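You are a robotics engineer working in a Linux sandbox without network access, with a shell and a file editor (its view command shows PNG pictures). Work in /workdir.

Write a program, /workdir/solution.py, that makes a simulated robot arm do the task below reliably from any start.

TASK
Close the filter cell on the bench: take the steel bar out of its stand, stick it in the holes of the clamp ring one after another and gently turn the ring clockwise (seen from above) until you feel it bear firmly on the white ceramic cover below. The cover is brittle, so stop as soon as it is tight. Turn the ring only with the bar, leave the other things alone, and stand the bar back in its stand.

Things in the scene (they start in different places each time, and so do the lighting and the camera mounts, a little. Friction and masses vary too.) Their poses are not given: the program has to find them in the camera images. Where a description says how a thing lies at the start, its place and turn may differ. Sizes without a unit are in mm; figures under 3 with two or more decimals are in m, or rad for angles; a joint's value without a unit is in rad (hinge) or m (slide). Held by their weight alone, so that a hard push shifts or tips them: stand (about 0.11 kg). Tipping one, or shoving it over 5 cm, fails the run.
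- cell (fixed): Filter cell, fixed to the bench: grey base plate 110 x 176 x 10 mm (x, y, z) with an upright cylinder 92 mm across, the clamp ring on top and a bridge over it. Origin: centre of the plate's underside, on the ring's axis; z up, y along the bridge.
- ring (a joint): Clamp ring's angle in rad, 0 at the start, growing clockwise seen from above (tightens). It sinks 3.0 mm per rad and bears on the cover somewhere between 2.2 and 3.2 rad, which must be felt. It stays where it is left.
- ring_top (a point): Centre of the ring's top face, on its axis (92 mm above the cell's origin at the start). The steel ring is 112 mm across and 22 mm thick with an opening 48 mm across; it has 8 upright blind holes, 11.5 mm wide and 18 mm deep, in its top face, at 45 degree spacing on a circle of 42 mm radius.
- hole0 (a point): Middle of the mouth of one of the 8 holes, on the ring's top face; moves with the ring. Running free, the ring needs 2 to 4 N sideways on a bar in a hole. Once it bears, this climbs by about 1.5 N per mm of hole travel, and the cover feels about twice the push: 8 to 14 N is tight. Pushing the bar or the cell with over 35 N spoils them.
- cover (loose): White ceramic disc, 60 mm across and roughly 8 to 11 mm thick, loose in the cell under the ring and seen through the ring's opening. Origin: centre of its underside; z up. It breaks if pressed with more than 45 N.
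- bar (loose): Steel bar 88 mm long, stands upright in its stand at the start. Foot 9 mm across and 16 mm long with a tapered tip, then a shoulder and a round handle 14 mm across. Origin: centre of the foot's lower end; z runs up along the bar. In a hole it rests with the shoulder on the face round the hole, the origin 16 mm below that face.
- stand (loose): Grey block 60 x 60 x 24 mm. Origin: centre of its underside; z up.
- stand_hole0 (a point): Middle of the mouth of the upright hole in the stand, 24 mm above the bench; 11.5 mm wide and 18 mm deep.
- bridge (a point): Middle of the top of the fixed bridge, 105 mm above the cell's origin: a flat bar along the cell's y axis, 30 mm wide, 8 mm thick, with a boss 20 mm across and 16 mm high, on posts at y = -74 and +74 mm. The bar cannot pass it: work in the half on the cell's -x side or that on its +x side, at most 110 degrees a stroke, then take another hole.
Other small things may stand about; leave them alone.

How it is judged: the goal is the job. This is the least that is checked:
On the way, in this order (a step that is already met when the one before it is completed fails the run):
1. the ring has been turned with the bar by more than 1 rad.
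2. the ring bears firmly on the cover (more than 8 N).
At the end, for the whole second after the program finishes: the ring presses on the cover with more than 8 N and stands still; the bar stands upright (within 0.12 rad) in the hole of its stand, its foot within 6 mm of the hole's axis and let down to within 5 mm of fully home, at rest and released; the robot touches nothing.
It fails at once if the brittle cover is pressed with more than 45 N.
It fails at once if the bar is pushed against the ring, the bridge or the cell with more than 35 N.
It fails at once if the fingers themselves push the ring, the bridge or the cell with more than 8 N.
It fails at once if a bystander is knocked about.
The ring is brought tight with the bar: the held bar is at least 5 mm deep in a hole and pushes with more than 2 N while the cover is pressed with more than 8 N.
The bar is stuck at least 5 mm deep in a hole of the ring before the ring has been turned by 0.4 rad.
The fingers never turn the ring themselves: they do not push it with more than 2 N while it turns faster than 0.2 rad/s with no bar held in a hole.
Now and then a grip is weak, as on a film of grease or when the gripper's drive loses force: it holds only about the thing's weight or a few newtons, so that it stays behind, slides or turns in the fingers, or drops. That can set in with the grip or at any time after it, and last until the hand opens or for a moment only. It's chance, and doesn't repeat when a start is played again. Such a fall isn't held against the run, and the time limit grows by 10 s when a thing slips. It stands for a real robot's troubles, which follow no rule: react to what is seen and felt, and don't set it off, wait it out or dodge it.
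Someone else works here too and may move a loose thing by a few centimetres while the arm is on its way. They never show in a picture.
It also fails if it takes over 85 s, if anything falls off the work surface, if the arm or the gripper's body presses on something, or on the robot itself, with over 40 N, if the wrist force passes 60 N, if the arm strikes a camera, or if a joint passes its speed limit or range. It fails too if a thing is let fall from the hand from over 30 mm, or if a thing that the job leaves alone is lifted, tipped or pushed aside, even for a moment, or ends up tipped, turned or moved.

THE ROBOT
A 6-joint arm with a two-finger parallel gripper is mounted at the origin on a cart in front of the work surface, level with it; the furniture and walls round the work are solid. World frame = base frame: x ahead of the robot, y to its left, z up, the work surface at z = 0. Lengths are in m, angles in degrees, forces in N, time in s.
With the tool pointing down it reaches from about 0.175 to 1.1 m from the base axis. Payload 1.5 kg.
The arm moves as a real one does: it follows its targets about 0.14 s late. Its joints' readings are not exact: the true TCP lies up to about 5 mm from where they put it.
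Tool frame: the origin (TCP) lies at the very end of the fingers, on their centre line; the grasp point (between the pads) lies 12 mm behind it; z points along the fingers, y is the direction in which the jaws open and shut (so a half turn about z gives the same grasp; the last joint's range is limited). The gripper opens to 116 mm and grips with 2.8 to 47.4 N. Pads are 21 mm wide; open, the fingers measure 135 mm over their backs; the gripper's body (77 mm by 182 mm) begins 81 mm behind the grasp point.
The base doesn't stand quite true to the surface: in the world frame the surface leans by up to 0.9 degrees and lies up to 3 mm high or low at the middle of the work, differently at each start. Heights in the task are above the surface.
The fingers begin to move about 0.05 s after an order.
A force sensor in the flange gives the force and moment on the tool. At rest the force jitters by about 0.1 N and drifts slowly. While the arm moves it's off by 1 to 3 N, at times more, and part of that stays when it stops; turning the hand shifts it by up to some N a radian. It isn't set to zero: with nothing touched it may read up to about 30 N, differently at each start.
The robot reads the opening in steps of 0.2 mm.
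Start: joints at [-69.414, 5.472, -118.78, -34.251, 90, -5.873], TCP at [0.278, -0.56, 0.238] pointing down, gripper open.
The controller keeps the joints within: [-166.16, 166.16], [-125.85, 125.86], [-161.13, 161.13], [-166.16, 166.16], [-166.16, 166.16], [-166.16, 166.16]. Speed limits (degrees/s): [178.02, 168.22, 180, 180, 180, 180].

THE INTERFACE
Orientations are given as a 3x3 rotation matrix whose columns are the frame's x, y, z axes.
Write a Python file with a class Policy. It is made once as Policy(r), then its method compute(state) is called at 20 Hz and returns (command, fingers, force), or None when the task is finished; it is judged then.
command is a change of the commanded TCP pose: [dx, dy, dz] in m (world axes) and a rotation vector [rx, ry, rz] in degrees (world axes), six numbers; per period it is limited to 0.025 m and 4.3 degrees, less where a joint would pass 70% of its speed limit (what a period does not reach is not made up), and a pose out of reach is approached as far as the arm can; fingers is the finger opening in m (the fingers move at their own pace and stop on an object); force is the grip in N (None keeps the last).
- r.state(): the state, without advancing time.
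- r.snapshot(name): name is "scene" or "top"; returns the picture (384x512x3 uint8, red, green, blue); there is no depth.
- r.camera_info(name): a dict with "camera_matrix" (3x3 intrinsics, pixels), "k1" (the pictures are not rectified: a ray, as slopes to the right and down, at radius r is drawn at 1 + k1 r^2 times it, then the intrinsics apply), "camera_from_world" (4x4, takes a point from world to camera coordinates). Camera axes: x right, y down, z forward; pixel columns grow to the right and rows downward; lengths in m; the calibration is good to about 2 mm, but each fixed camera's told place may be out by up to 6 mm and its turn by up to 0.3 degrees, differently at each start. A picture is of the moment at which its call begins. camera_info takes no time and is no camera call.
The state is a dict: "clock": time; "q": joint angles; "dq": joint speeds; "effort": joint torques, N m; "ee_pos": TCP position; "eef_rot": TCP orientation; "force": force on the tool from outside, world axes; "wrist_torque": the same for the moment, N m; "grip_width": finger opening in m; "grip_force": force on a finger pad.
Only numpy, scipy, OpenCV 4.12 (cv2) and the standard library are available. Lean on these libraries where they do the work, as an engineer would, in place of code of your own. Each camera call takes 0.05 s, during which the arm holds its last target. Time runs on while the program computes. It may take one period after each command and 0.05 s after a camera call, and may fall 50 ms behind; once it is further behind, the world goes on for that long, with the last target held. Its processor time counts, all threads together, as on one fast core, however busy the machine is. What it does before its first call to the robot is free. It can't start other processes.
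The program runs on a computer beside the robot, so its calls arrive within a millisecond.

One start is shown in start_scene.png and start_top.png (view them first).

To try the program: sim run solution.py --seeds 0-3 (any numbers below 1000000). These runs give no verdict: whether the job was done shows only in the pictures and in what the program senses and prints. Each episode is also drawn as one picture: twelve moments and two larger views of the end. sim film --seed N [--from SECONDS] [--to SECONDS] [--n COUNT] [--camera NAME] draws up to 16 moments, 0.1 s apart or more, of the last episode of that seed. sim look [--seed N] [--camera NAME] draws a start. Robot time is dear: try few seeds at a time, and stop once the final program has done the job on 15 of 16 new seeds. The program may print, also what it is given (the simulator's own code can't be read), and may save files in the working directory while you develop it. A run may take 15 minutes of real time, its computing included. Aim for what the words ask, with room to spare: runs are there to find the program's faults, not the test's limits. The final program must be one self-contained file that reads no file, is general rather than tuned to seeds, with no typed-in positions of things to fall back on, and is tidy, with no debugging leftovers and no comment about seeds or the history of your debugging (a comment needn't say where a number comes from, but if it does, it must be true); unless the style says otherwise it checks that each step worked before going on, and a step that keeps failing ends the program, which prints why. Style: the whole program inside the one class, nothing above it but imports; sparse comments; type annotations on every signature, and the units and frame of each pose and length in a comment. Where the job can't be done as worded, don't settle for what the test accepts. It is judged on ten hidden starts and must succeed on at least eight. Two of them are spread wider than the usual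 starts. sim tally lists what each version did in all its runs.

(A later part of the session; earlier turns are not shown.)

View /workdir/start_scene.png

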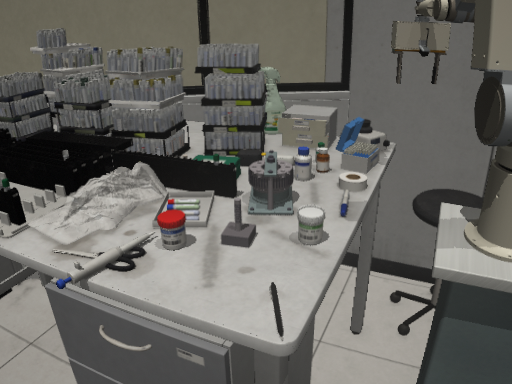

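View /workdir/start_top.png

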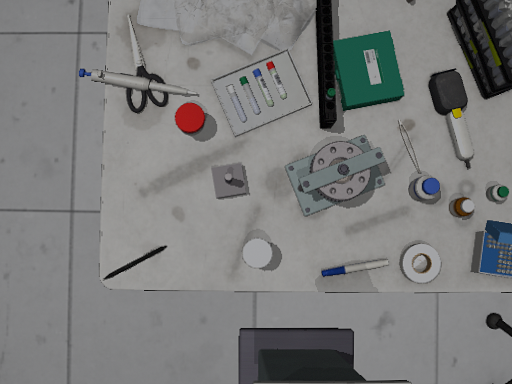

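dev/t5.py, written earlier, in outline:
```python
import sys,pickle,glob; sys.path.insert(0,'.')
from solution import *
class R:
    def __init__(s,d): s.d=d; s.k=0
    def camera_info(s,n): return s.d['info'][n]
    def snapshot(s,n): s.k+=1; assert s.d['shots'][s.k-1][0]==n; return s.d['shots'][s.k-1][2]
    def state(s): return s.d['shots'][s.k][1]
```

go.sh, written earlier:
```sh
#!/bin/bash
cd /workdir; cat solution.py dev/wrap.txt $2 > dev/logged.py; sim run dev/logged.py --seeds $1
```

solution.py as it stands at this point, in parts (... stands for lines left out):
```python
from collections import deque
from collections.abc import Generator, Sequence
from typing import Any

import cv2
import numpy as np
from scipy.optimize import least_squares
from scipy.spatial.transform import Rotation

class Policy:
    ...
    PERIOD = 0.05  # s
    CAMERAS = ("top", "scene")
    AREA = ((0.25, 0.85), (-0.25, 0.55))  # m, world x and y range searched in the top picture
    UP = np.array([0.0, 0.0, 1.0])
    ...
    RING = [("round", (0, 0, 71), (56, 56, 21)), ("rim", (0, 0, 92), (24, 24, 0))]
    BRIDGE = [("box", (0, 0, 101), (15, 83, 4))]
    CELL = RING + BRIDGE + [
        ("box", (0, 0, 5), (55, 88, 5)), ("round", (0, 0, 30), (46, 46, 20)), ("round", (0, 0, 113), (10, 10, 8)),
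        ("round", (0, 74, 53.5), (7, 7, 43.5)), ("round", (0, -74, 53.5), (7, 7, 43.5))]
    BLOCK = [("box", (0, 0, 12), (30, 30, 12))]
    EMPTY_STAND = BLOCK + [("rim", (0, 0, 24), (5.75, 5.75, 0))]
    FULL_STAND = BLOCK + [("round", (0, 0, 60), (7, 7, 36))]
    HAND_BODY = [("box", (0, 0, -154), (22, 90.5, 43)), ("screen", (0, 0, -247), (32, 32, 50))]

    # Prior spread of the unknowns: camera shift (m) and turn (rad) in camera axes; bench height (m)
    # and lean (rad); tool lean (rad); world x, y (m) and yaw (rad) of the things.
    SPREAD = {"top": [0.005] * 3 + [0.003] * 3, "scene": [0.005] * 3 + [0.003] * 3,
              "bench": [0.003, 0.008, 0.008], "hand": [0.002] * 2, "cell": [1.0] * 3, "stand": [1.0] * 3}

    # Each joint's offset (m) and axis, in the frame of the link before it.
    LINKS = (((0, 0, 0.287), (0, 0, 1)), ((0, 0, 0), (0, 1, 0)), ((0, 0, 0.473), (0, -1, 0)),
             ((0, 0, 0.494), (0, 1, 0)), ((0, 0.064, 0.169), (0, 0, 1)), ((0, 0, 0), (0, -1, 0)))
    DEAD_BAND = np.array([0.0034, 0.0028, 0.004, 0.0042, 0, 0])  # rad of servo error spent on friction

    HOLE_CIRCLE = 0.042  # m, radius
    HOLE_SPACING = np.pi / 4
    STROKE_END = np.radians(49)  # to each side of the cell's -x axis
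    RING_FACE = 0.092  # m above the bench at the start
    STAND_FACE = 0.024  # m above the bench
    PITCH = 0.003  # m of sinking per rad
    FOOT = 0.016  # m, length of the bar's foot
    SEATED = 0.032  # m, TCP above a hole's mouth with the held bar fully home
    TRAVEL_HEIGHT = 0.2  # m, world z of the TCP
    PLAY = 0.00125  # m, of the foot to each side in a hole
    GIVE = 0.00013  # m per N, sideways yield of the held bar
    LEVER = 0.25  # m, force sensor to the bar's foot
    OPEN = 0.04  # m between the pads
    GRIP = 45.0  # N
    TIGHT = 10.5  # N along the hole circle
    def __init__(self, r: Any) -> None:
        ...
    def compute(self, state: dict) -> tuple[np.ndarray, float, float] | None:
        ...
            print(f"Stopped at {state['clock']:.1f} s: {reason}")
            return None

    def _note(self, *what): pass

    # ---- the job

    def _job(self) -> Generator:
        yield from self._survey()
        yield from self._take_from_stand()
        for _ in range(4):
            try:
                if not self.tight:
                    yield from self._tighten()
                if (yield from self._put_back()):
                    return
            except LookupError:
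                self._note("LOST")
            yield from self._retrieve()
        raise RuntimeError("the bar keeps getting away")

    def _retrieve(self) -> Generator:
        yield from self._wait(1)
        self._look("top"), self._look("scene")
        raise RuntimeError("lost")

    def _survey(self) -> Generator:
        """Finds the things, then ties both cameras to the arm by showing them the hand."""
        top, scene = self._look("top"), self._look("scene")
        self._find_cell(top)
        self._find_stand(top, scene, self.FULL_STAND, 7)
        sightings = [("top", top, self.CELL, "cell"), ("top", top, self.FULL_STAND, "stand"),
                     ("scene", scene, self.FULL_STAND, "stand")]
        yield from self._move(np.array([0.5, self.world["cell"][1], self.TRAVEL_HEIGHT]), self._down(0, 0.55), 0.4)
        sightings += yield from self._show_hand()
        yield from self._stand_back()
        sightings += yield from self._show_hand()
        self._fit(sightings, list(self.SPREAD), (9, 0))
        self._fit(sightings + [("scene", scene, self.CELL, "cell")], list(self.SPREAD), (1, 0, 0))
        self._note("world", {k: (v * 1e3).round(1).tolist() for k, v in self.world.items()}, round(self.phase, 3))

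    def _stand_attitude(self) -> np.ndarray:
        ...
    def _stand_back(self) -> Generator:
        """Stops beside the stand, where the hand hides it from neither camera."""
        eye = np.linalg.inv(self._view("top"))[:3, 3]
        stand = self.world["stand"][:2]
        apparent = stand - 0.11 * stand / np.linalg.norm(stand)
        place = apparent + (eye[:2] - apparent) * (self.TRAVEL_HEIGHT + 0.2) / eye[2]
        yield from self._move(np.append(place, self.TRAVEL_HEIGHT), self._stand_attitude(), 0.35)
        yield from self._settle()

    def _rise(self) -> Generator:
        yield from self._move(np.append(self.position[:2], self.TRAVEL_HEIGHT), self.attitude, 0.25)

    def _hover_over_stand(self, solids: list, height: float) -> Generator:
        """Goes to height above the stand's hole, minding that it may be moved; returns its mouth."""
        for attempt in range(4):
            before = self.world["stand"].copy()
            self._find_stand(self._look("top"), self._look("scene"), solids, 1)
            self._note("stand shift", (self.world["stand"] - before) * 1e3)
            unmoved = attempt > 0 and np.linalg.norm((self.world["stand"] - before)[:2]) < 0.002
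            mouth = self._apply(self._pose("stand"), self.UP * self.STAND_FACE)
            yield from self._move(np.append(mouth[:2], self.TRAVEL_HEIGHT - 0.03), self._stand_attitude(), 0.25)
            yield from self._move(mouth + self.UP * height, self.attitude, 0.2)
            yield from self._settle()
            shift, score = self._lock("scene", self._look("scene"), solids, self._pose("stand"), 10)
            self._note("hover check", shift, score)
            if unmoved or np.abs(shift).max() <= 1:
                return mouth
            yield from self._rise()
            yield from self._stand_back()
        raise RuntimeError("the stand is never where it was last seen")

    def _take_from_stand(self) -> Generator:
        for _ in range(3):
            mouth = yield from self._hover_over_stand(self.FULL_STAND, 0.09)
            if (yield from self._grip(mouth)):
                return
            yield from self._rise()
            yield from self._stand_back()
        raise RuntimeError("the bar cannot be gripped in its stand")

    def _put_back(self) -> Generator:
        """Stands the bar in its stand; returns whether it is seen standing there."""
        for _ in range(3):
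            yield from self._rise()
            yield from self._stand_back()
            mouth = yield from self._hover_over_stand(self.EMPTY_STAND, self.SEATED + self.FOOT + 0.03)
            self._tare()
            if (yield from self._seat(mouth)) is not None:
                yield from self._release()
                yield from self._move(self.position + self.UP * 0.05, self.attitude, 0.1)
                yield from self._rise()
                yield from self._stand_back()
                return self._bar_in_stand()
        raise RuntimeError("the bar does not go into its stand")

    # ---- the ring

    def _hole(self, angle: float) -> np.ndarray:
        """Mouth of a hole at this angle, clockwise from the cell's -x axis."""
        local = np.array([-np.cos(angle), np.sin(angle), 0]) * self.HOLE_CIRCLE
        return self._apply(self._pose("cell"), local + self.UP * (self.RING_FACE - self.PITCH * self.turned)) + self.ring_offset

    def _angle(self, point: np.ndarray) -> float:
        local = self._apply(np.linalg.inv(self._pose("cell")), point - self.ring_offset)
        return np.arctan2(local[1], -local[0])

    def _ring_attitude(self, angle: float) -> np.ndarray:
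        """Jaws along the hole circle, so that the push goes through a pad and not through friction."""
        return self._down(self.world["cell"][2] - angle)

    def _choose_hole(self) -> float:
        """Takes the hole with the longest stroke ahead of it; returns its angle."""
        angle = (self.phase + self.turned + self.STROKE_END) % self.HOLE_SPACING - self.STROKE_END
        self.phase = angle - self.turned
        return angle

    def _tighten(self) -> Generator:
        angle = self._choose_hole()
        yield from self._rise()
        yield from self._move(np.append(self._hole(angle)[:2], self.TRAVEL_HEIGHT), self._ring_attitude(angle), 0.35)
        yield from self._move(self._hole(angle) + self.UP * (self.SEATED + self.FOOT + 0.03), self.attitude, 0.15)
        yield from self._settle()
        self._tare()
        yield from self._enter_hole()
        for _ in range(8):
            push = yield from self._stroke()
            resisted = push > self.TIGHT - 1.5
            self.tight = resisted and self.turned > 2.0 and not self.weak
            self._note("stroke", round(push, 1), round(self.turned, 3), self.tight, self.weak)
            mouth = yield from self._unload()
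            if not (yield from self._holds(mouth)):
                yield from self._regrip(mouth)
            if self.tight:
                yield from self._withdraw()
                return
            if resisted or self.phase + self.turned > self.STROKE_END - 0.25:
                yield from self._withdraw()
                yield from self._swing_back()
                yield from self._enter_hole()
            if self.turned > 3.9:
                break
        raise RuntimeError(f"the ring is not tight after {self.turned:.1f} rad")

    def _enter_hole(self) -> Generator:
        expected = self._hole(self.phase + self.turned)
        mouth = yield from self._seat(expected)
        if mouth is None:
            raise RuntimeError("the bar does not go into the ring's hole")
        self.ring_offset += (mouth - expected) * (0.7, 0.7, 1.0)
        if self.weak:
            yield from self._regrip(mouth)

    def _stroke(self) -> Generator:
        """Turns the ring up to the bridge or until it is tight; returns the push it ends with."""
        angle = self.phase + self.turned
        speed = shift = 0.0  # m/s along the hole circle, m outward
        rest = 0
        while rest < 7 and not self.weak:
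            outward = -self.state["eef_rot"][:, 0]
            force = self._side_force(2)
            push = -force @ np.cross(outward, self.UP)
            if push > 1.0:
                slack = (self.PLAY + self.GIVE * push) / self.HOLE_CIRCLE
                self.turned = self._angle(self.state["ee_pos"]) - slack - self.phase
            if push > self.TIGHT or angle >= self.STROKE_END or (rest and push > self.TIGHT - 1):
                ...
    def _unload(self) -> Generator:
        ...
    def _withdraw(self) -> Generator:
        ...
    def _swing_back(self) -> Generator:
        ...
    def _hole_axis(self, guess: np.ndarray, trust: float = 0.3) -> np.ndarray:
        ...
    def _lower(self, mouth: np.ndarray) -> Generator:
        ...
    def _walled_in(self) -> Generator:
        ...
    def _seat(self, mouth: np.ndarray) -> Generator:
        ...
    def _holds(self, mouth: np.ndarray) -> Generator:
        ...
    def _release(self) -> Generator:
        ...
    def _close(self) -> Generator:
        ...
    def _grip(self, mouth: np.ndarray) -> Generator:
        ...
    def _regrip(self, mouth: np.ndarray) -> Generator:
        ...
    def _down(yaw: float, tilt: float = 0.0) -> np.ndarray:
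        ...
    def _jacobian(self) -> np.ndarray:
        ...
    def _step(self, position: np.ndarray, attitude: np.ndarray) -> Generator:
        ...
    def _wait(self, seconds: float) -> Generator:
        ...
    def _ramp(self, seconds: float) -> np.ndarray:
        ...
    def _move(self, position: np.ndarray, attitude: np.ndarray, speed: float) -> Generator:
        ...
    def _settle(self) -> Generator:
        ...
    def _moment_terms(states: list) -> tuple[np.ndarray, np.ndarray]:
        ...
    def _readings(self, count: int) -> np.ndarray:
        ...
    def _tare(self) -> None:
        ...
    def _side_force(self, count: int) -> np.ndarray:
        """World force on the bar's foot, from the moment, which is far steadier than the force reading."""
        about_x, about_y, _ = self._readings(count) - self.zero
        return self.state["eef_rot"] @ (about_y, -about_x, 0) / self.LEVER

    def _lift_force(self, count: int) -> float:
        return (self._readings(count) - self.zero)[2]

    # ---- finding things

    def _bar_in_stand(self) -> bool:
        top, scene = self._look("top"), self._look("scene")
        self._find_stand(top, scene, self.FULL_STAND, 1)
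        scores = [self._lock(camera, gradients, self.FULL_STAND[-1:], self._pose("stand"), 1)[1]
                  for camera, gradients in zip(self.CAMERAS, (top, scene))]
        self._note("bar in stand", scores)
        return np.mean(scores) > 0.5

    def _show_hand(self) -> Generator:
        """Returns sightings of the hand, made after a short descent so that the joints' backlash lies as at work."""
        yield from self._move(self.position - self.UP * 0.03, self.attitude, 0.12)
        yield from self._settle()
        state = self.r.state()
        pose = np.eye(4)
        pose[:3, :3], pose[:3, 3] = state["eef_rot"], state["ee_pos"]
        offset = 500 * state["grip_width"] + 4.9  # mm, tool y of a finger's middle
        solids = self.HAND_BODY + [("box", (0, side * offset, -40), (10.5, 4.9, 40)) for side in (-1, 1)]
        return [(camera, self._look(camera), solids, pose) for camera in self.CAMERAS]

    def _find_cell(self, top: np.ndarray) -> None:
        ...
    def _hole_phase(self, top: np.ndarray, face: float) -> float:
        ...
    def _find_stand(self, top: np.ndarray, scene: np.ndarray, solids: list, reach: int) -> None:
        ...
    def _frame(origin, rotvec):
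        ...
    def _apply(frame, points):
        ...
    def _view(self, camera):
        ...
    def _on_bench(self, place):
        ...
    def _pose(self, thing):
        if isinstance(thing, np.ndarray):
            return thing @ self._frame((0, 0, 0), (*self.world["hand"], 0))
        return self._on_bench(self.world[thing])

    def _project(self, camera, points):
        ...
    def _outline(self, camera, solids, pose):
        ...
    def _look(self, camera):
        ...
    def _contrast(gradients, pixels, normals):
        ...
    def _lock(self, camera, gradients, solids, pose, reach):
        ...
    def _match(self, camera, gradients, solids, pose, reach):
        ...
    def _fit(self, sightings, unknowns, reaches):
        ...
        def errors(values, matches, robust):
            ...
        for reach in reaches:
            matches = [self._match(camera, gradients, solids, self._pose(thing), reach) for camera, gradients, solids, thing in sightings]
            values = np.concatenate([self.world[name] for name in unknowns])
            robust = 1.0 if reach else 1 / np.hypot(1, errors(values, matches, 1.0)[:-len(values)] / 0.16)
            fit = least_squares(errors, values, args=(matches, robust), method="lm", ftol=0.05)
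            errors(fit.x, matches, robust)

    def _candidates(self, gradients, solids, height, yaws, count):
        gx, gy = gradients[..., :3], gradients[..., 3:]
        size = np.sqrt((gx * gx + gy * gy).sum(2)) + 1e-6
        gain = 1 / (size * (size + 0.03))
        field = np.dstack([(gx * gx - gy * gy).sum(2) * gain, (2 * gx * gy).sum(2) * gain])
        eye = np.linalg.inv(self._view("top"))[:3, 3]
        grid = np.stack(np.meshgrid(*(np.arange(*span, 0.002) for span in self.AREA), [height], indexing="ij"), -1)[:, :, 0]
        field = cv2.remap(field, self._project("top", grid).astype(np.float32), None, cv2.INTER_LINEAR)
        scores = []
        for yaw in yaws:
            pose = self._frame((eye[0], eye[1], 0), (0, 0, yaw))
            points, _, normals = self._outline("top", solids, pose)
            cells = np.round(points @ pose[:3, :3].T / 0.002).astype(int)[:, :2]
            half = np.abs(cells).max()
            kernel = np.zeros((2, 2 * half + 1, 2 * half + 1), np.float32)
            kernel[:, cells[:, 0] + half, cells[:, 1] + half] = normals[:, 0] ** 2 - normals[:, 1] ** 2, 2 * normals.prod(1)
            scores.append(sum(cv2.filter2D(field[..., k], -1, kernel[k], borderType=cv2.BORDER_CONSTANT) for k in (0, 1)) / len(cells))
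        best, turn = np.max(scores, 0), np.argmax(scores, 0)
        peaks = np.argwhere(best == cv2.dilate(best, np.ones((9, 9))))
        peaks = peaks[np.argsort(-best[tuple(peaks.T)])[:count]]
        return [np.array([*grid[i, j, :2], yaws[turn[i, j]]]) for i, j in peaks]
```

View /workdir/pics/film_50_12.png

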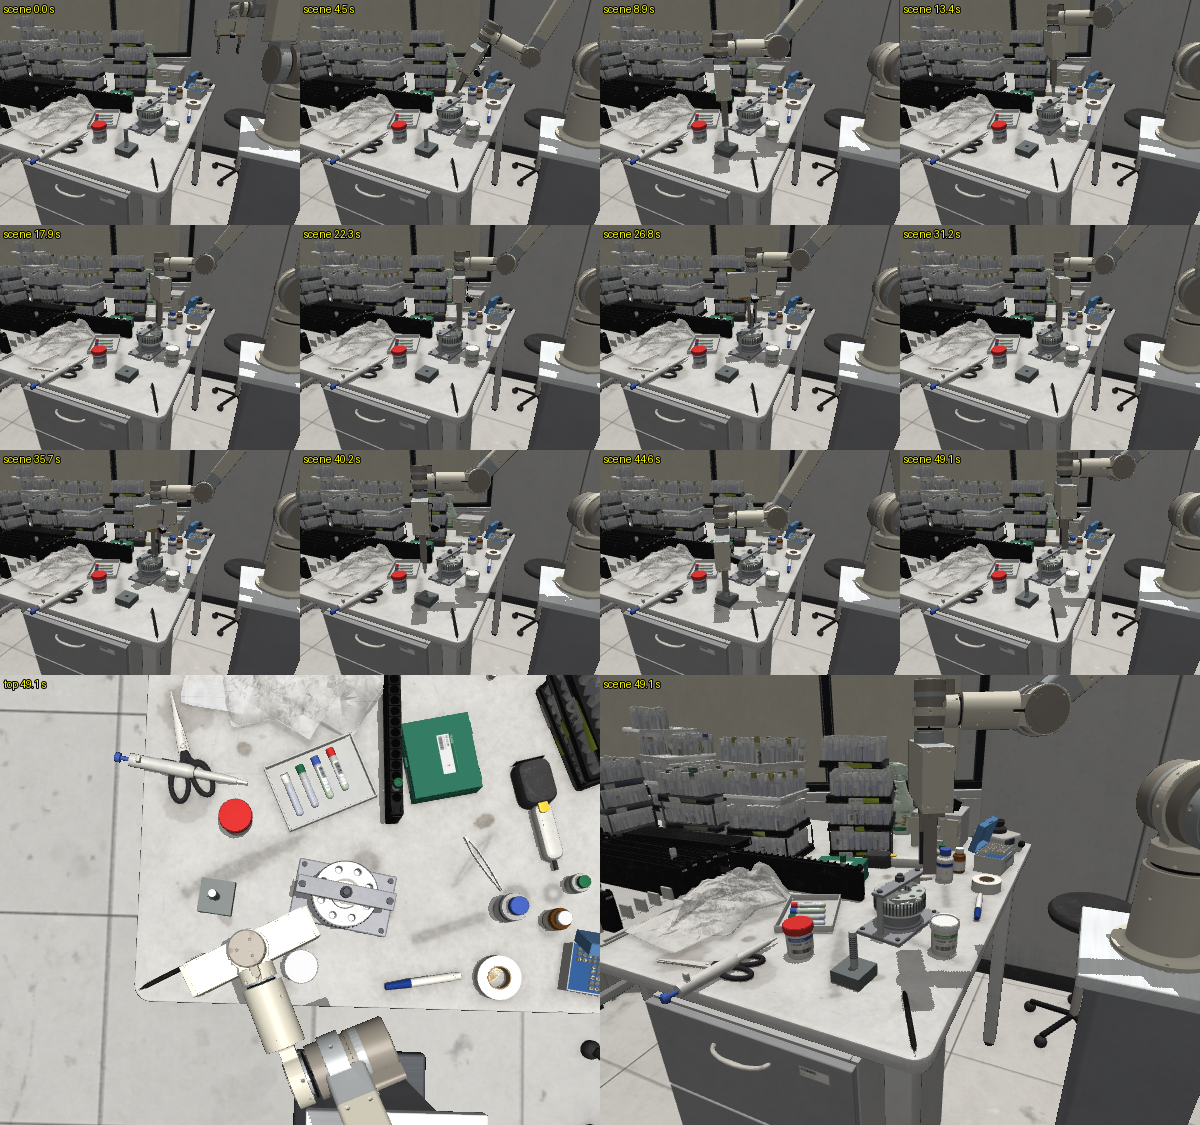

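```bash
cd /workdir; cp solution.py dev/v2.py; python3 - <<'E'
s=open('solution.py').read()
def rep(a,b,n=1):
    global s
    assert s.count(a)>=1,a
    s=s.replace(a,b)
def block(a,b,new):
    global s
    i=s.index(a); j=s.index(b,i); s=s[:i]+new+s[j:]
block("    def _job(","    def _survey",'''    def _job(self) -> Generator:
        yield from self._survey()
        in_stand = True
        for _ in range(4):
            try:
                if not self.tight:
                    if in_stand:
                        yield from self._take_from_stand()
                    yield from self._tighten()
                elif in_stand:
                    return
                yield from self._put_back()
            except LookupError:
                self._note("LOST")
                yield from self._release()
            in_stand = yield from self._account_for_bar()
        raise RuntimeError("the bar keeps getting away")

''')
block("    def _put_back(","    # ---- the ring",'''    def _put_back(self) -> Generator:
        for _ in range(3):
            yield from self._stand_back()
            mouth = yield from self._hover_over_stand(self.EMPTY_STAND, self.SEATED + self.FOOT + 0.03)
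            self._tare()
            if (yield from self._seat(mouth)) is not None:
                yield from self._release()
                return
        raise RuntimeError("the bar does not go into its stand")

    # ---- a bar that is not in the hand

    def _account_for_bar(self) -> Generator:
        """Ends with the bar seen in its stand (returns True) or held in a hole of the ring (False)."""
        for _ in range(3):
            yield from self._stand_back()
            if self._bar_in_stand():
                return True
            yield from self._move(self.ASIDE, self._down(0), 0.4)
            yield from self._settle()
            top, scene = self._look("top"), self._look("scene")
            first = self._choose_hole()
            scores = [self._bar_score(top, scene, self._frame(self._hole(first + k * self.HOLE_SPACING) - self.UP * self.FOOT, (0, 0, 0)))
                      for k in range(3)]
            self._note("ring scores", scores)
            if self._find_lying_bar(top, scene) > max(0.55, *scores):
                yield from self._stand_bar_up()
            elif max(scores) > 0.55:
                self.phase += np.argmax(scores) * self.HOLE_SPACING
                mouth = yield from self._hover_over_hole(0.08)
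                if (yield from self._grip(mouth)):
                    return False
            else:
                raise RuntimeError("the bar has fallen and is not to be seen on the open bench")
        raise RuntimeError("the fallen bar cannot be taken up")

    def _stand_bar_up(self) -> Generator:
        """Picks the lying bar up with the hand leaning one way and stands it in the stand leaning the other."""
        pose, grip = self._pose("bar"), 0.058  # m from the bar's lower end
        point = self._apply(pose, self.UP * grip)
        bearing = np.arctan2(point[1], point[0])
        yaw = bearing + np.clip(np.angle(-complex(*pose[:2, 2]) * np.exp(-1j * bearing)), -2.75, 2.75)
        above = np.append(point[:2], self.TRAVEL_HEIGHT)
        yield from self._move(above, self._down(bearing), 0.4)
        yield from self._move(above, self._down(yaw), 0.4)
        self.opening = 0.03
        yield from self._move(point + self.UP * 0.1, self._down(yaw, self.PICK_TILT), 0.2)
        yield from self._move(point + self.UP * 0.015, self.attitude, 0.1)
        yield from self._settle()
        self._tare()
        while self._lift_force(1) < 4 and self.state["ee_pos"][2] > point[2] - 0.008:
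            yield from self._step(self.position - self.UP * 0.012 * self.PERIOD, self.attitude)
        touch = self.state["ee_pos"][2] - point[2]
        self._note("bench", touch)
        yield from self._move(np.append(point[:2], self.state["ee_pos"][2] + 0.001), self.attitude, 0.1)
        yield from self._settle()
        if touch > 0.005 or not (yield from self._close()) or self.weak:
            yield from self._release()
            return
        foot = (self._apply(pose, np.zeros(3)) + self.UP * (touch + 0.0018) - self.state["ee_pos"]) @ self.attitude  # m, tool frame
        try:
            yield from self._rise()
            yield from self._move(above, self._down(yaw), 0.4)
            yield from self._move(above, self._down(bearing), 0.4)
            yield from self._stand_back()
            self._find_stand(self._look("top"), self._look("scene"), self.EMPTY_STAND, 1)
            mouth = self._apply(self._pose("stand"), self.UP * self.STAND_FACE)
            attitude = self._down(np.arctan2(mouth[1], mouth[0]), self.PICK_TILT - np.pi / 2)
            seated = mouth - self.UP * self.FOOT - attitude @ foot
            yield from self._move(np.append(seated[:2], self.TRAVEL_HEIGHT - 0.03), attitude, 0.2)
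            yield from self._move(seated + self.UP * (self.FOOT + 0.01), attitude, 0.15)
            yield from self._settle()
            self._tare()
            if (yield from self._seat(seated - self.UP * self.SEATED)) is None:
                raise RuntimeError("the fallen bar does not go into its stand")
        except LookupError:
            pass
        yield from self._release()

''')
rep('''        """Stops beside the stand, where the hand hides it from neither camera."""
''','''        """Stops beside the stand, where the hand hides it from neither camera."""
        yield from self._rise()
''')
rep('''            yield from self._rise()
            yield from self._stand_back()
''','''            yield from self._stand_back()
''')
rep('''        yield from self._move(np.append(self.position[:2], self.TRAVEL_HEIGHT), self.attitude, 0.25)
''','''        if self.position[2] < self.TRAVEL_HEIGHT - 0.035:
            yield from self._move(np.append(self.position[:2], self.TRAVEL_HEIGHT), self.attitude, 0.2)
''')
block("    def _tighten(","        self._tare()\n        yield from self._enter_hole",'''    def _hover_over_hole(self, height: float) -> Generator:
        """Goes to height above the hole in use; returns its mouth."""
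        angle = self.phase + self.turned
        mouth = self._hole(angle)
        yield from self._rise()
        yield from self._move(np.append(mouth[:2], self.TRAVEL_HEIGHT), self._ring_attitude(angle), 0.35)
        yield from self._move(mouth + self.UP * height, self.attitude, 0.15)
        yield from self._settle()
        return mouth

    def _tighten(self) -> Generator:
        self._choose_hole()
        yield from self._hover_over_hole(self.SEATED + self.FOOT + 0.03)
''')
rep("self.FULL_STAND, 0.09)","self.FULL_STAND, 0.08)")
rep('''        about_x, about_y, _ = self._readings(count) - self.zero
''','''        about_x, about_y, _ = self._readings(count) - self.zero
        if self.attitude[2, 2] > -0.99:  # with the hand leaning, an upward force shows in this moment too
            about_y = 0.0
''')
block("    def _bar_in_stand","    def _show_hand",'''    def _bar_score(self, top: np.ndarray, scene: np.ndarray, pose: np.ndarray) -> float:
        """How well both pictures show the bar's handle with the bar at this pose, from 0 to 1."""
        return np.mean([self._lock(camera, gradients, self.BAR[:1], pose, 1)[1] for camera, gradients in zip(self.CAMERAS, (top, scene))])

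    def _bar_in_stand(self) -> bool:
        top, scene = self._look("top"), self._look("scene")
        self._find_stand(top, scene, self.BLOCK, 1)
        score = self._bar_score(top, scene, self._pose("stand") @ self._frame(self.UP * (self.STAND_FACE - self.FOOT), (0, 0, 0)))
        self._note("bar in stand", score)
        return score > 0.6

    def _find_lying_bar(self, top: np.ndarray, scene: np.ndarray) -> float:
        """Looks for the bar among the edges that were not there at the start; returns its score."""
        top, scene = (now * (np.linalg.norm(now - then, axis=2) > 0.6 * np.linalg.norm(now, axis=2))[..., None]
                      for now, then in zip((top, scene), self.first_look))
        sightings = [("top", top, self.BAR, "bar"), ("scene", scene, self.BAR, "bar")]
        found = []
        for place in self._candidates(top, self.BAR, 0.007, np.radians(np.arange(0, 180, 7.5)), 4, self.LYING):
            for flip in (0, np.pi):
                self.world["bar"] = place + (0, 0, flip)
                self._fit(sightings[:1], ["bar"], (1, 0))
                scores = [self._lock(camera, gradients, self.BAR, self._pose("bar"), 0)[1] for camera, gradients, _, _ in sightings]
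                found.append((np.average(scores, weights=(2, 1)), self.world["bar"]))
        score, self.world["bar"] = max(found, key=lambda item: item[0])
        self._note("lying", [round(float(f[0]), 2) for f in found], self.world["bar"] * 1e3)
        return score

''')
rep('''        top, scene = self._look("top"), self._look("scene")
        self._find_cell(top)''','''        top, scene = self.first_look = self._look("top"), self._look("scene")
        self._find_cell(top)''')
rep('''        return self._on_bench(self.world[thing])''','''        return self._on_bench(self.world[thing]) @ (self.LYING if thing == "bar" else np.eye(4))''')
rep("height, yaws, count):","height, yaws, count, lay=np.eye(4)):")
rep('''            pose = self._frame((eye[0], eye[1], 0), (0, 0, yaw))
''','''            pose = self._frame((eye[0], eye[1], 0), (0, 0, yaw)) @ lay
''')
rep("np.round(points @ pose[:3, :3].T / 0.002)","np.round((self._apply(pose, points) - eye) / 0.002)")
rep('''    HAND_BODY =''','''    BAR = [("round", (0, 0, 52), (7, 7, 36)), ("round", (0, 0, 8), (4.5, 4.5, 8))]
    LYING = np.array([[0, 0, 1, -0.044], [0, 1, 0, 0], [-1, 0, 0, 0.007], [0, 0, 0, 1]])  # bar's pose in its place on the bench
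    HAND_BODY =''')
rep('''"stand": [1.0] * 3}''','''"stand": [1.0] * 3,
              "bar": [1.0] * 3}''')
rep('''    PLAY =''','''    ASIDE = np.array([0.42, -0.3, 0.22])  # m, world: TCP clear of both cameras' view of the work
    PICK_TILT = np.radians(30)
    PLAY =''')
open('solution.py','w').write(s)
E
cat > dev/drop.txt <<'E'

_L=Policy
class Policy(_L):
    dropped=0
    def compute(s,st):
        c=_L.compute(s,st)
        if c is not None and s.holding and not s.dropped and st['ee_pos'][2]>.19 and np.linalg.norm(st['ee_pos'][:2]-s.world['stand'][:2])>.03:
            s.dropped=st['clock']; print('inject drop',st['clock'])
        if c is not None and s.dropped and st['clock']<s.dropped+.15: c=(c[0],.0165,c[2])
        if s.tight or (s.dropped and s.turned>.5): 
            s.job=iter(())
        return c
E
dev/go.sh 1,3,9 dev/drop.txt | grep -v "stand scores\|world"
```

```text
seed 1: ran (85.39 s, 2.04 s of it while the program computed)
  peaks (forces smoothed over 0.04 s; joint_speed as a share of its limit): {'wrist_N': 24.29, 'joint_speed': 0.41}
  printed:
    6.4 stand shift [-0.02  0.1   2.99]
    8.6 hover check [0 0] 0.7386202
    10.2 gripped 0.013072 45 [-0.32  0.32  0.  ]
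    10.7 contact [0.62 0.09 0.48] place [-0.84  0.11] [-3.35 -0.27 -0.01] 6.9
    inject drop 12.55
    12.9 LOST
    14.3 bar in stand 0.2835227
    16.9 ring scores [np.float32(0.4592324), np.float32(0.394933), np.float32(0.4301432)]
    16.9 lying [0.55, 0.56, 0.6, 0.5, 0.41, 0.38, 0.39, 0.32] [ 517.72  163.33 1427.38]
    25.7 bench -0.0006859505420317834
    27.0 gripped 0.012728 45 [ 0.62 -0.09 -0.  ]
    37.8 contact [-0.12  0.18 -0.27] place [0. 0.] [ 0.   -0.01  0.  ] 5.7
    41.9 bar in stand 0.27565008
    44.5 ring scores [np.float32(0.4521318), np.float32(0.3988662), np.float32(0.42897254)]
    44.5 lying [0.67, 0.75, 0.63, 0.57, 0.41, 0.38, 0.32, 0.25] [ 566.52  397.66 5248.49]
    53.5 bench -0.0012199562052098867
    54.7 gripped 0.0129 47 [-0.01 -0.01  0.  ]
    64.8 contact [ 0.85 -1.75  3.11] place [ 0.6  -1.12] [-0.02  0.03 -0.  ] 12.1
    68.7 bar in stand 0.81513906
    68.7 stand shift [-0.46  0.14 -0.99]
    70.9 hover check [0 0] 0.7305677
    72.6 gripped 0.013588000000000001 11 [-0.32  0.61  0.  ]
    75.1 gripped 0.013072 45 [-0.19  0.46 -0.  ]
    75.5 contact [ 1.14 -0.13  0.8 ] place [-0.21  0.36] [-1.11 -0.73 -0.01] 7.8
    82.6 contact [-0.19 -1.65  1.23] place [-0.   -1.18] [-1.78  0.42 -0.  ] 7.9
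    data/r_1799217076813398927.pkl
    data/r_1799217076813398927.pkl
seed 3: ran (60.64 s, 1.59 s of it while the program computed)
  peaks (forces smoothed over 0.04 s; joint_speed as a share of its limit): {'wrist_N': 18.47, 'joint_speed': 0.39}
  printed:
    5.9 stand shift [-0.01 -0.04  5.12]
    8.4 hover check [0 0] 0.7173866
    10.1 gripped 0.013588000000000001 12 [-0.11  0.24  0.  ]
    12.5 gripped 0.013760000000000001 6 [-0.25  0.32  0.  ]
    14.9 gripped 0.013072 45 [ 0.34 -0.6   0.  ]
    15.3 contact [1.2  0.11 0.64] place [-0.16 -0.26] [-1.64 -0.58 -0.01] 7.9
    inject drop 17.2667
    17.6 LOST
    18.9 bar in stand 0.25624436
    21.7 ring scores [np.float32(0.44279748), np.float32(0.4057343), np.float32(0.32291955)]
    21.7 lying [0.65, 0.75, 0.62, 0.51, 0.31, 0.23, 0.28, 0.29] [ 528.66  232.65 4529.86]
    29.5 bench -0.0015744389252168207
    30.6 gripped 0.012728 45 [-0.03  0.01  0.  ]
    39.5 contact [-0.2   0.12  4.94] place [0. 0.] [ 0.02 -0.03  0.  ] 5.1
    40.5 contact [ 1.62 -0.53  4.66] place [0. 0.] [-0.01  0.02 -0.  ] 22.5
    42.0 walled True
    45.6 bar in stand 0.7880089
    45.6 stand shift [-0.22 -0.27 -0.79]
    47.9 hover check [0 0] 0.71782166
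    49.6 gripped 0.013072 45 [ 0.1  -0.49 -0.  ]
    50.0 contact [0.58 0.19 0.61] place [-0.72  0.58] [-1.51 -0.68 -0.01] 6.6
    57.9 contact [-1.08 -0.89 -0.25] place [-1.69 -0.56] [-2.45 -0.06 -0.01] 6.3
    data/r_1799217056151616314.pkl
seed 9: ran (54.6 s, 1.5 s of it while the program computed)
  peaks (forces smoothed over 0.04 s; joint_speed as a share of its limit): {'wrist_N': 23.98, 'joint_speed': 0.41}
  printed:
    6.5 stand shift [ 0.    0.   -0.37]
    8.7 hover check [0 0] 0.7918204
    10.4 gripped 0.013072 45 [-0.46  0.83  0.  ]
    10.8 contact [0.74 0.14 0.45] place [-0.8   0.55] [-1.88 -0.59 -0.01] 7.0
    inject drop 12.7167
    13.1 LOST
    14.5 bar in stand 0.5303874
    17.0 ring scores [np.float32(0.3815614), np.float32(0.27596122), np.float32(0.3409658)]
    17.0 lying [0.46, 0.49, 0.57, 0.56, 0.31, 0.3, 0.29, 0.27] [ 475.09  119.2  1928.59]
    24.7 bench 0.0002300228985495775
    25.9 gripped 0.012728 45 [-0.03 -0.01  0.  ]
    34.4 contact [-0.12 -0.16 16.85] place [0. 0.] [ 0.08 -0.13  0.  ] 7.3
    35.3 contact [ 1.65  0.   16.63] place [0. 0.] [-0.17  0.28 -0.  ] 20.3
    36.7 walled False
    37.5 contact [ 0.61  0.34 16.71] place [0. 0.] [-0.12  0.19 -0.  ] 15.9
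    38.5 contact [-0.03  0.02 16.49] place [0. 0.] [-0.07  0.11 -0.  ] 22.7
    39.6 contact [ 0.14 -0.69 16.43] place [0. 0.] [ 0.53 -0.9   0.  ] 23.8
    40.7 contact [ 0.25 -0.71 16.87] place [0. 0.] [-0.03  0.06 -0.  ] 8.6
    41.8 contact [ 0.69 -0.3  16.7 ] place [0. 0.] [-0.13  0.21 -0.  ] 22.8
    42.9 contact [ 1.1  -0.03 16.68] place [0. 0.] [-0.13  0.22 -0.  ] 21.6
    44.0 contact [ 0.79 -0.37 16.72] place [0. 0.] [ 0.2  -0.34  0.  ] 13.9
    45.1 contact [ 1.02  0.49 16.78] place [0. 0.] [ 0.02 -0.04  0.  ] 11.4
    46.2 contact [-0.26 -0.16 16.55] place [0. 0.] [ 0.19 -0.32  0.  ] 23.4
    47.4 contact [ 0.05 -0.25 16.54] place [0. 0.] [ 0.45 -0.76  0.  ] 25.1
    48.5 contact [ 0.39 -0.83 16.55] place [0. 0.] [ 0.   -0.01  0.  ] 23.6
    49.5 contact [ 0.18 -0.51 16.92] place [0. 0.] [-0.01  0.02 -0.  ] 3.9
    50.5 contact [ 0.1  -0.82 16.97] place [0. 0.] [-0.03  0.04 -0.  ] 4.0
    51.6 contact [ 1.3  -0.08 16.82] place [0. 0.] [-0.04  0.07 -0.  ] 13.5
    52.8 contact [ 0.96 -0.08 16.67] place [0. 0.] [-0.14  0.23 -0.  ] 21.2
    Stopped at 53.3 s: the fallen bar does not go into its stand
    data/r_1799217038739489033.pkl
seed 1 drawn, picture: /workdir/pics/film_53_1.png
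seed 3 drawn, picture: /workdir/pics/film_53_3.png
seed 9 drawn, picture: /workdir/pics/film_53_9.png
3 run
```

```bash
cd /workdir; cat > dev/t9.py <<'E'
from t5 import *
T=[]
for f,ts in (('data/r_1799217076813398927.pkl',(16.9,44.5)),('data/r_1799217056151616314.pkl',(21.7,)),('data/r_1799217038739489033.pkl',(17.,))):
    d,P=load(f)
    for t in ts:
        pl=[w[2] for a,w in d['notes'] if w[0]=='lying' and abs(a-t)<.3][0]/1e3; P.world['bar']=pl
        col=[]
        for cam in P.CAMERAS:
            im=[i for n,st,i in d['shots'] if n==cam and abs(st['clock']-t)<.4][0]
            px=P._outline(cam,P.BAR,P._pose('bar'))[1]; c=px.mean(0).round().astype(int)-40
            z=cv2.resize(np.clip(im[c[1]:c[1]+80,c[0]:c[0]+80,::-1]*1.4,0,255).astype('u1'),None,fx=6,fy=6,interpolation=cv2.INTER_CUBIC)
            for q in ((px-c+.5)*6).astype(int): cv2.circle(z,tuple(q),1,(0,0,255),-1)
            col.append(z)
        T.append(np.vstack(col))
cv2.imwrite('/tmp/z.png',np.hstack(T))
E
python3 dev/t9.py; sim film --seed 9 --from 12 --to 36 --n 16; sim film --seed 1 --from 24 --to 42 --n 16
```

View /tmp/z.png

```text
picture: /workdir/pics/part_0_9.png
picture: /workdir/pics/part_1_1.png
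```

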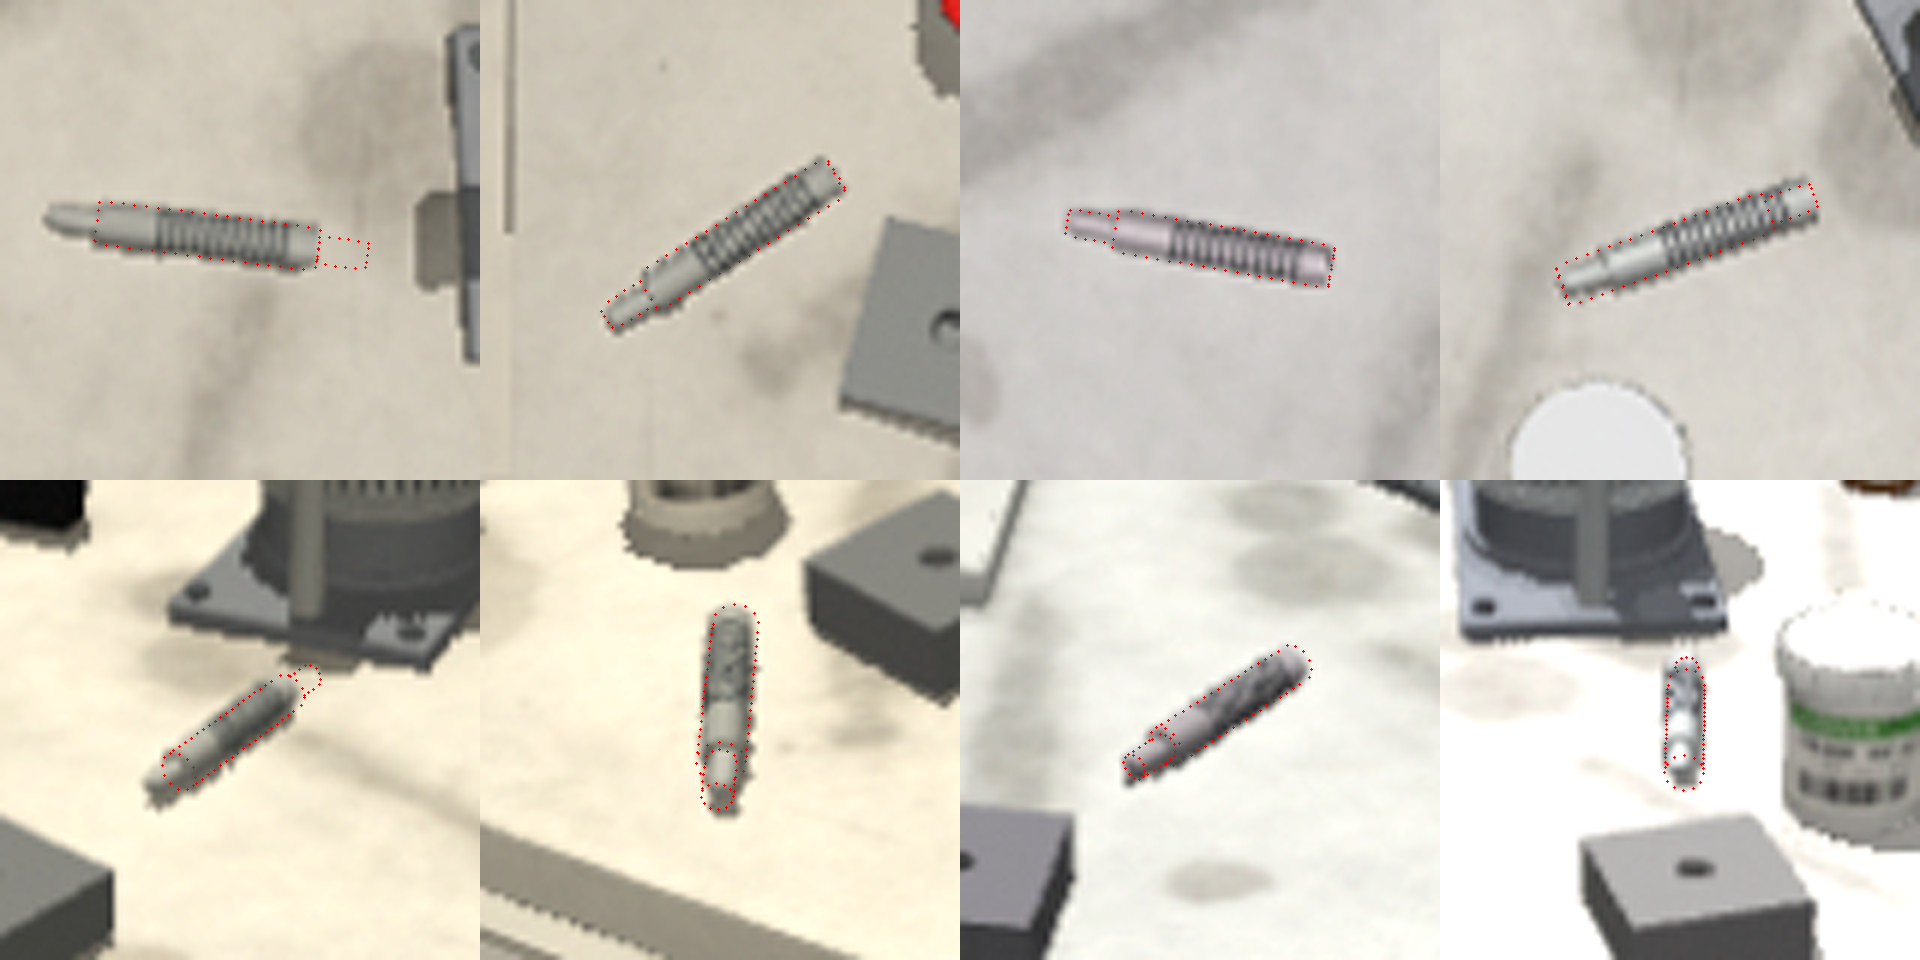

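```bash
cd /workdir; python3 - <<'E'
s=open('solution.py').read()
def rep(a,b,n=1):
    global s
    assert s.count(a)>=1,a
    s=s.replace(a,b)
def block(a,b,new):
    global s
    i=s.index(a); j=s.index(b,i); s=s[:i]+new+s[j:]
block('''        sightings = [("top", top, self.BAR, "bar")''',"    def _show_hand",'''        found = []
        for place in self._candidates(top, self.BAR, 0.007, np.radians(np.arange(0, 180, 7.5)), 2, self.LYING):
            self.world["bar"] = place
            self._fit([("top", top, self.BAR, "bar")], ["bar"], (1, 0))
            x, y, yaw = self.world["bar"]
            for slide, flip in product(np.arange(-0.021, 0.022, 0.003), (0, np.pi)):
                place = np.array([x + slide * np.cos(yaw), y + slide * np.sin(yaw), yaw + flip])
                pose = self._on_bench(place) @ self.LYING
                found.append((sum(self._lock("top", top, solids, pose, 0)[1] for solids in (self.BAR, self.KNURL)), place))
        self.world["bar"] = max(found, key=lambda item: item[0])[1]
        self._fit([("top", top, self.BAR, "bar")], ["bar"], (0, 0))
        self._note("lying", np.array([[f[0] for f in found[k:30:2]] for k in (0, 1)]).max(1), self.world["bar"] * 1e3, self._bar_score(top, scene, self._pose("bar")))
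        return self._bar_score(top, scene, self._pose("bar"))

''')
rep("    LYING =",'''    KNURL = [("rim", (0, 0, z), (4, 4, 0)) for z in range(37, 79, 3)]
    LYING =''')
rep("from typing import Any","from itertools import product\nfrom typing import Any")
rep('''        yield from self._move(above, self._down(bearing), 0.4)
        yield from self._move(above, self._down(yaw), 0.4)
        self.opening = 0.03
''','''        self.opening = 0.03
        yield from self._move(above, self._down(np.clip(yaw, -2.5, 2.5)), 0.4)
''')
rep('''            yield from self._rise()
            yield from self._move(above, self._down(yaw), 0.4)
            yield from self._move(above, self._down(bearing), 0.4)
            yield from self._stand_back()
''','''            yield from self._rise()
            yield from self._move(above, self._down((yaw + bearing) / 2), 0.4)
            yield from self._stand_back()
''')
rep("return score > 0.6","return score > 0.62")
open('solution.py','w').write(s)
t=open('dev/t9.py').read()
t=t.replace("P.world['bar']=pl","""P._note=print
        def look(t):
            o=[]
            for cam in P.CAMERAS:
                P.r.k=[k for k,(n,st,i) in enumerate(d['shots']) if n==cam and abs(st['clock']-t)<.4][0]; o.append(P._look(cam))
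            return o
        import time
        P.first_look=look(0); a=look(t); t0=time.time(); P._find_lying_bar(*a); print(time.time()-t0)""")
open('dev/t9.py','w').write(t)
E
python3 dev/t9.py
```

View /tmp/z.png

View /workdir/pics/part_1_1.png

```text
lying [0.68 0.69] [ 520.2   179.9  4546.16] 0.70277435
0.5819542407989502
lying [0.81 0.82] [ 566.19  397.92 5258.24] 0.8023795
0.5697891712188721
lying [0.71 0.76] [ 528.98  232.35 4508.58] 0.7825527
0.6014072895050049
lying [0.65 0.59] [ 474.34  120.56 5055.45] 0.691335
0.520054817199707
```

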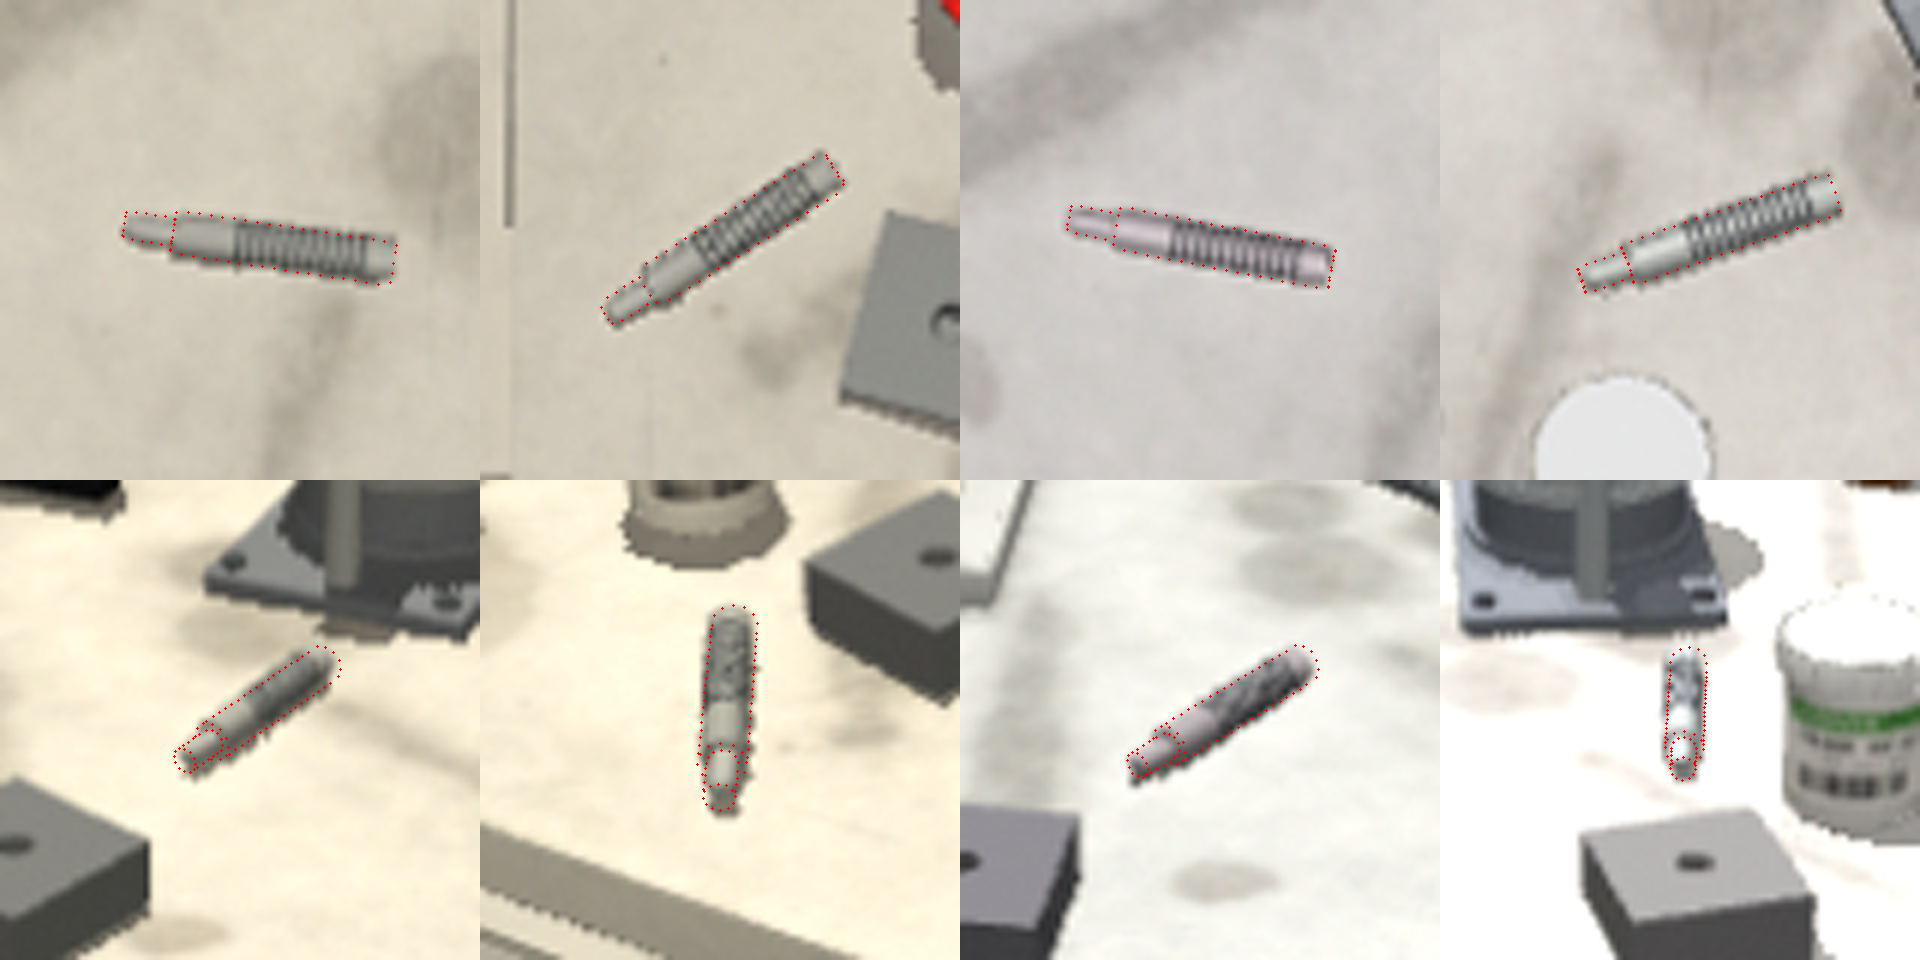

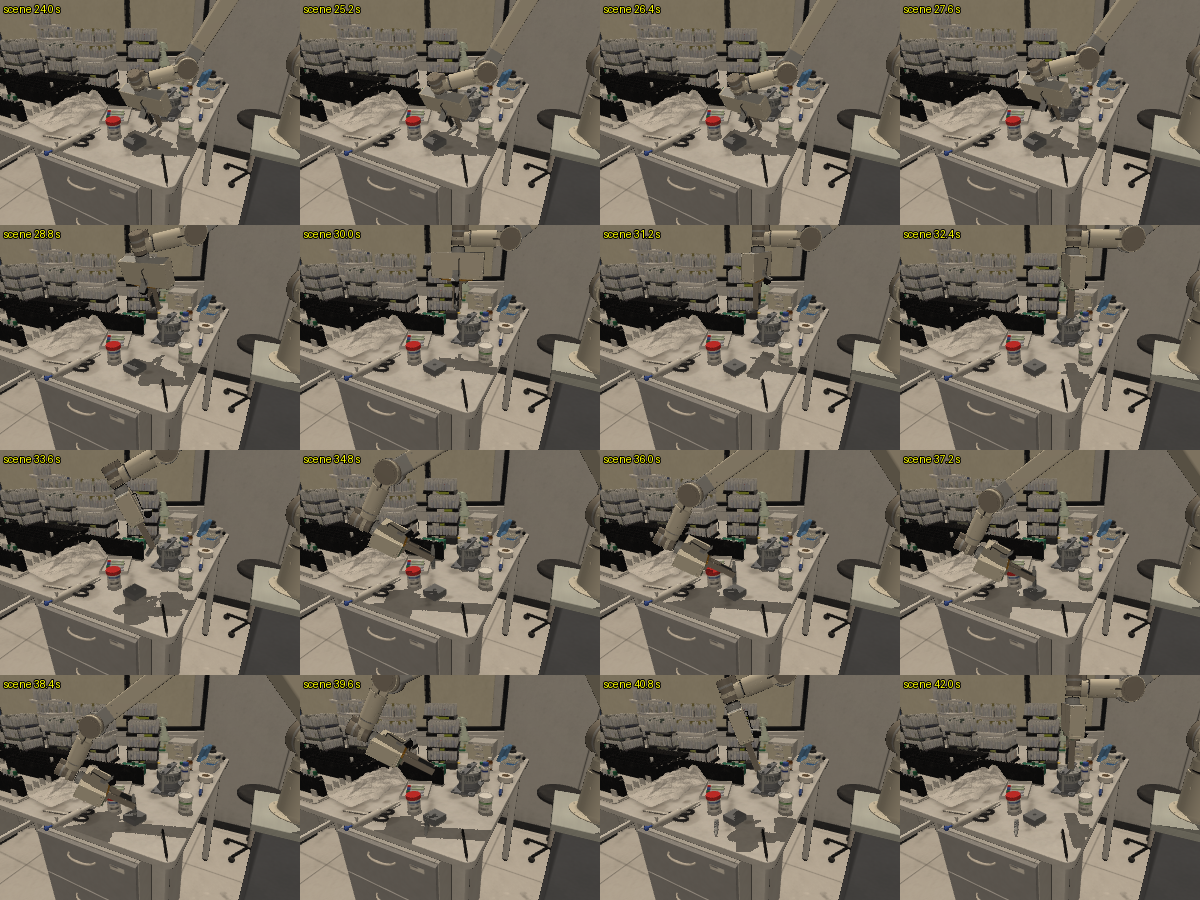

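```bash
cd /workdir; cat > dev/t10.py <<'E'
from t5 import *
for f,ts in (('data/r_1799217076813398927.pkl',((16.9,(.5202,.1799,4.546)),(44.5,(.56619,.39792,5.258)))),('data/r_1799217056151616314.pkl',((21.7,(.52898,.23235,4.5086)),)),('data/r_1799217038739489033.pkl',((17.,(.47434,.12056,5.055)),))):
    d,P=load(f)
    for t,(x,y,yaw) in ts:
        o=[]
        for cam in P.CAMERAS:
            P.r.k=[k for k,(n,st,i) in enumerate(d['shots']) if n==cam and abs(st['clock']-t)<.4][0]; o.append(P._look(cam))
        pose=P._on_bench(np.array([x,y,yaw]))@P.LYING
        print((np.array([P._lock('top',o[0],[("rim",(0,0,z),(4,4,0))],pose,0)[1] for z in range(0,90,2)])*10).astype(int))
        S=np.array([[[P._lock(c,g,so,P._on_bench(np.array([x+s*np.cos(yaw),y+s*np.sin(yaw),yaw+fl]))@P.LYING,k)[1] for c,g,so,k in (('top',o[0],P.BAR,0),('top',o[0],P.BAR[1:],0),('top',o[0],P.KNURL,0),('top',o[0],[("rim",(0,0,z),(4,4,0)) for z in (16,35,79)],0),('scene',o[1],P.BAR,1))] for s in np.arange(-.021,.022,.0015)] for fl in (0,np.pi)])
        for w in ((1,0,0,0,0),(1,0,1,0,0),(1,1,0,0,0),(1,0,0,1,0),(1,1,0,1,0),(1,1,0,0,1),(1,1,1,1,1)): print('  ',w,(S@np.array(w)).max(1))
E
python3 dev/t10.py
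```

```text
[6 1 0 0 0 0 0 0 0 0 0 0 0 0 0 0 0 3 6 1 0 0 0 0 0 0 0 0 0 0 0 0 0 0 0 0 0 0 0 3 5 0 0 1 6]
   (1, 0, 0, 0, 0) [0.63 0.57]
   (1, 0, 1, 0, 0) [0.68 0.64]
   (1, 1, 0, 0, 0) [1.01 0.9 ]
   (1, 0, 0, 1, 0) [1.1  0.81]
   (1, 1, 0, 1, 0) [1.46 1.14]
   (1, 1, 0, 0, 1) [1.62 1.61]
   (1, 1, 1, 1, 1) [2.14 1.92]
[6 0 0 0 0 0 0 1 0 1 0 0 0 0 0 0 0 5 7 1 2 3 0 1 0 0 0 0 0 0 0 1 0 1 2 1 0 0 0 3 6 0 0 1 7]
   (1, 0, 0, 0, 0) [0.77 0.62]
   (1, 0, 1, 0, 0) [0.89 0.75]
   (1, 1, 0, 0, 0) [1.2  1.09]
   (1, 0, 0, 1, 0) [1.26 0.94]
   (1, 1, 0, 1, 0) [1.69 1.37]
   (1, 1, 0, 0, 1) [1.97 1.8 ]
   (1, 1, 1, 1, 1) [2.59 2.17]
[5 2 0 0 0 0 0 0 1 0 0 0 0 0 0 0 2 6 1 0 0 0 0 0 0 0 0 0 0 0 0 0 0 0 0 0 0 0 2 6 1 0 1 2 7]
   (1, 0, 0, 0, 0) [0.75 0.61]
   (1, 0, 1, 0, 0) [0.79 0.68]
   (1, 1, 0, 0, 0) [1.17 1.11]
   (1, 0, 0, 1, 0) [1.19 0.87]
   (1, 1, 0, 1, 0) [1.62 1.23]
   (1, 1, 0, 0, 1) [1.89 1.83]
   (1, 1, 1, 1, 1) [2.35 1.96]
[4 3 1 0 0 0 0 0 0 2 2 0 0 0 0 0 0 0 5 3 1 0 1 0 0 0 0 0 0 0 0 0 0 0 0 0 1 1 0 0 7 4 0 0 0]
   (1, 0, 0, 0, 0) [0.56 0.61]
   (1, 0, 1, 0, 0) [0.69 0.7 ]
   (1, 1, 0, 0, 0) [1.01 1.17]
   (1, 0, 0, 1, 0) [1.04 0.93]
   (1, 1, 0, 1, 0) [1.31 1.51]
   (1, 1, 0, 0, 1) [1.69 1.91]
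   (1, 1, 1, 1, 1) [2.14 2.33]
```

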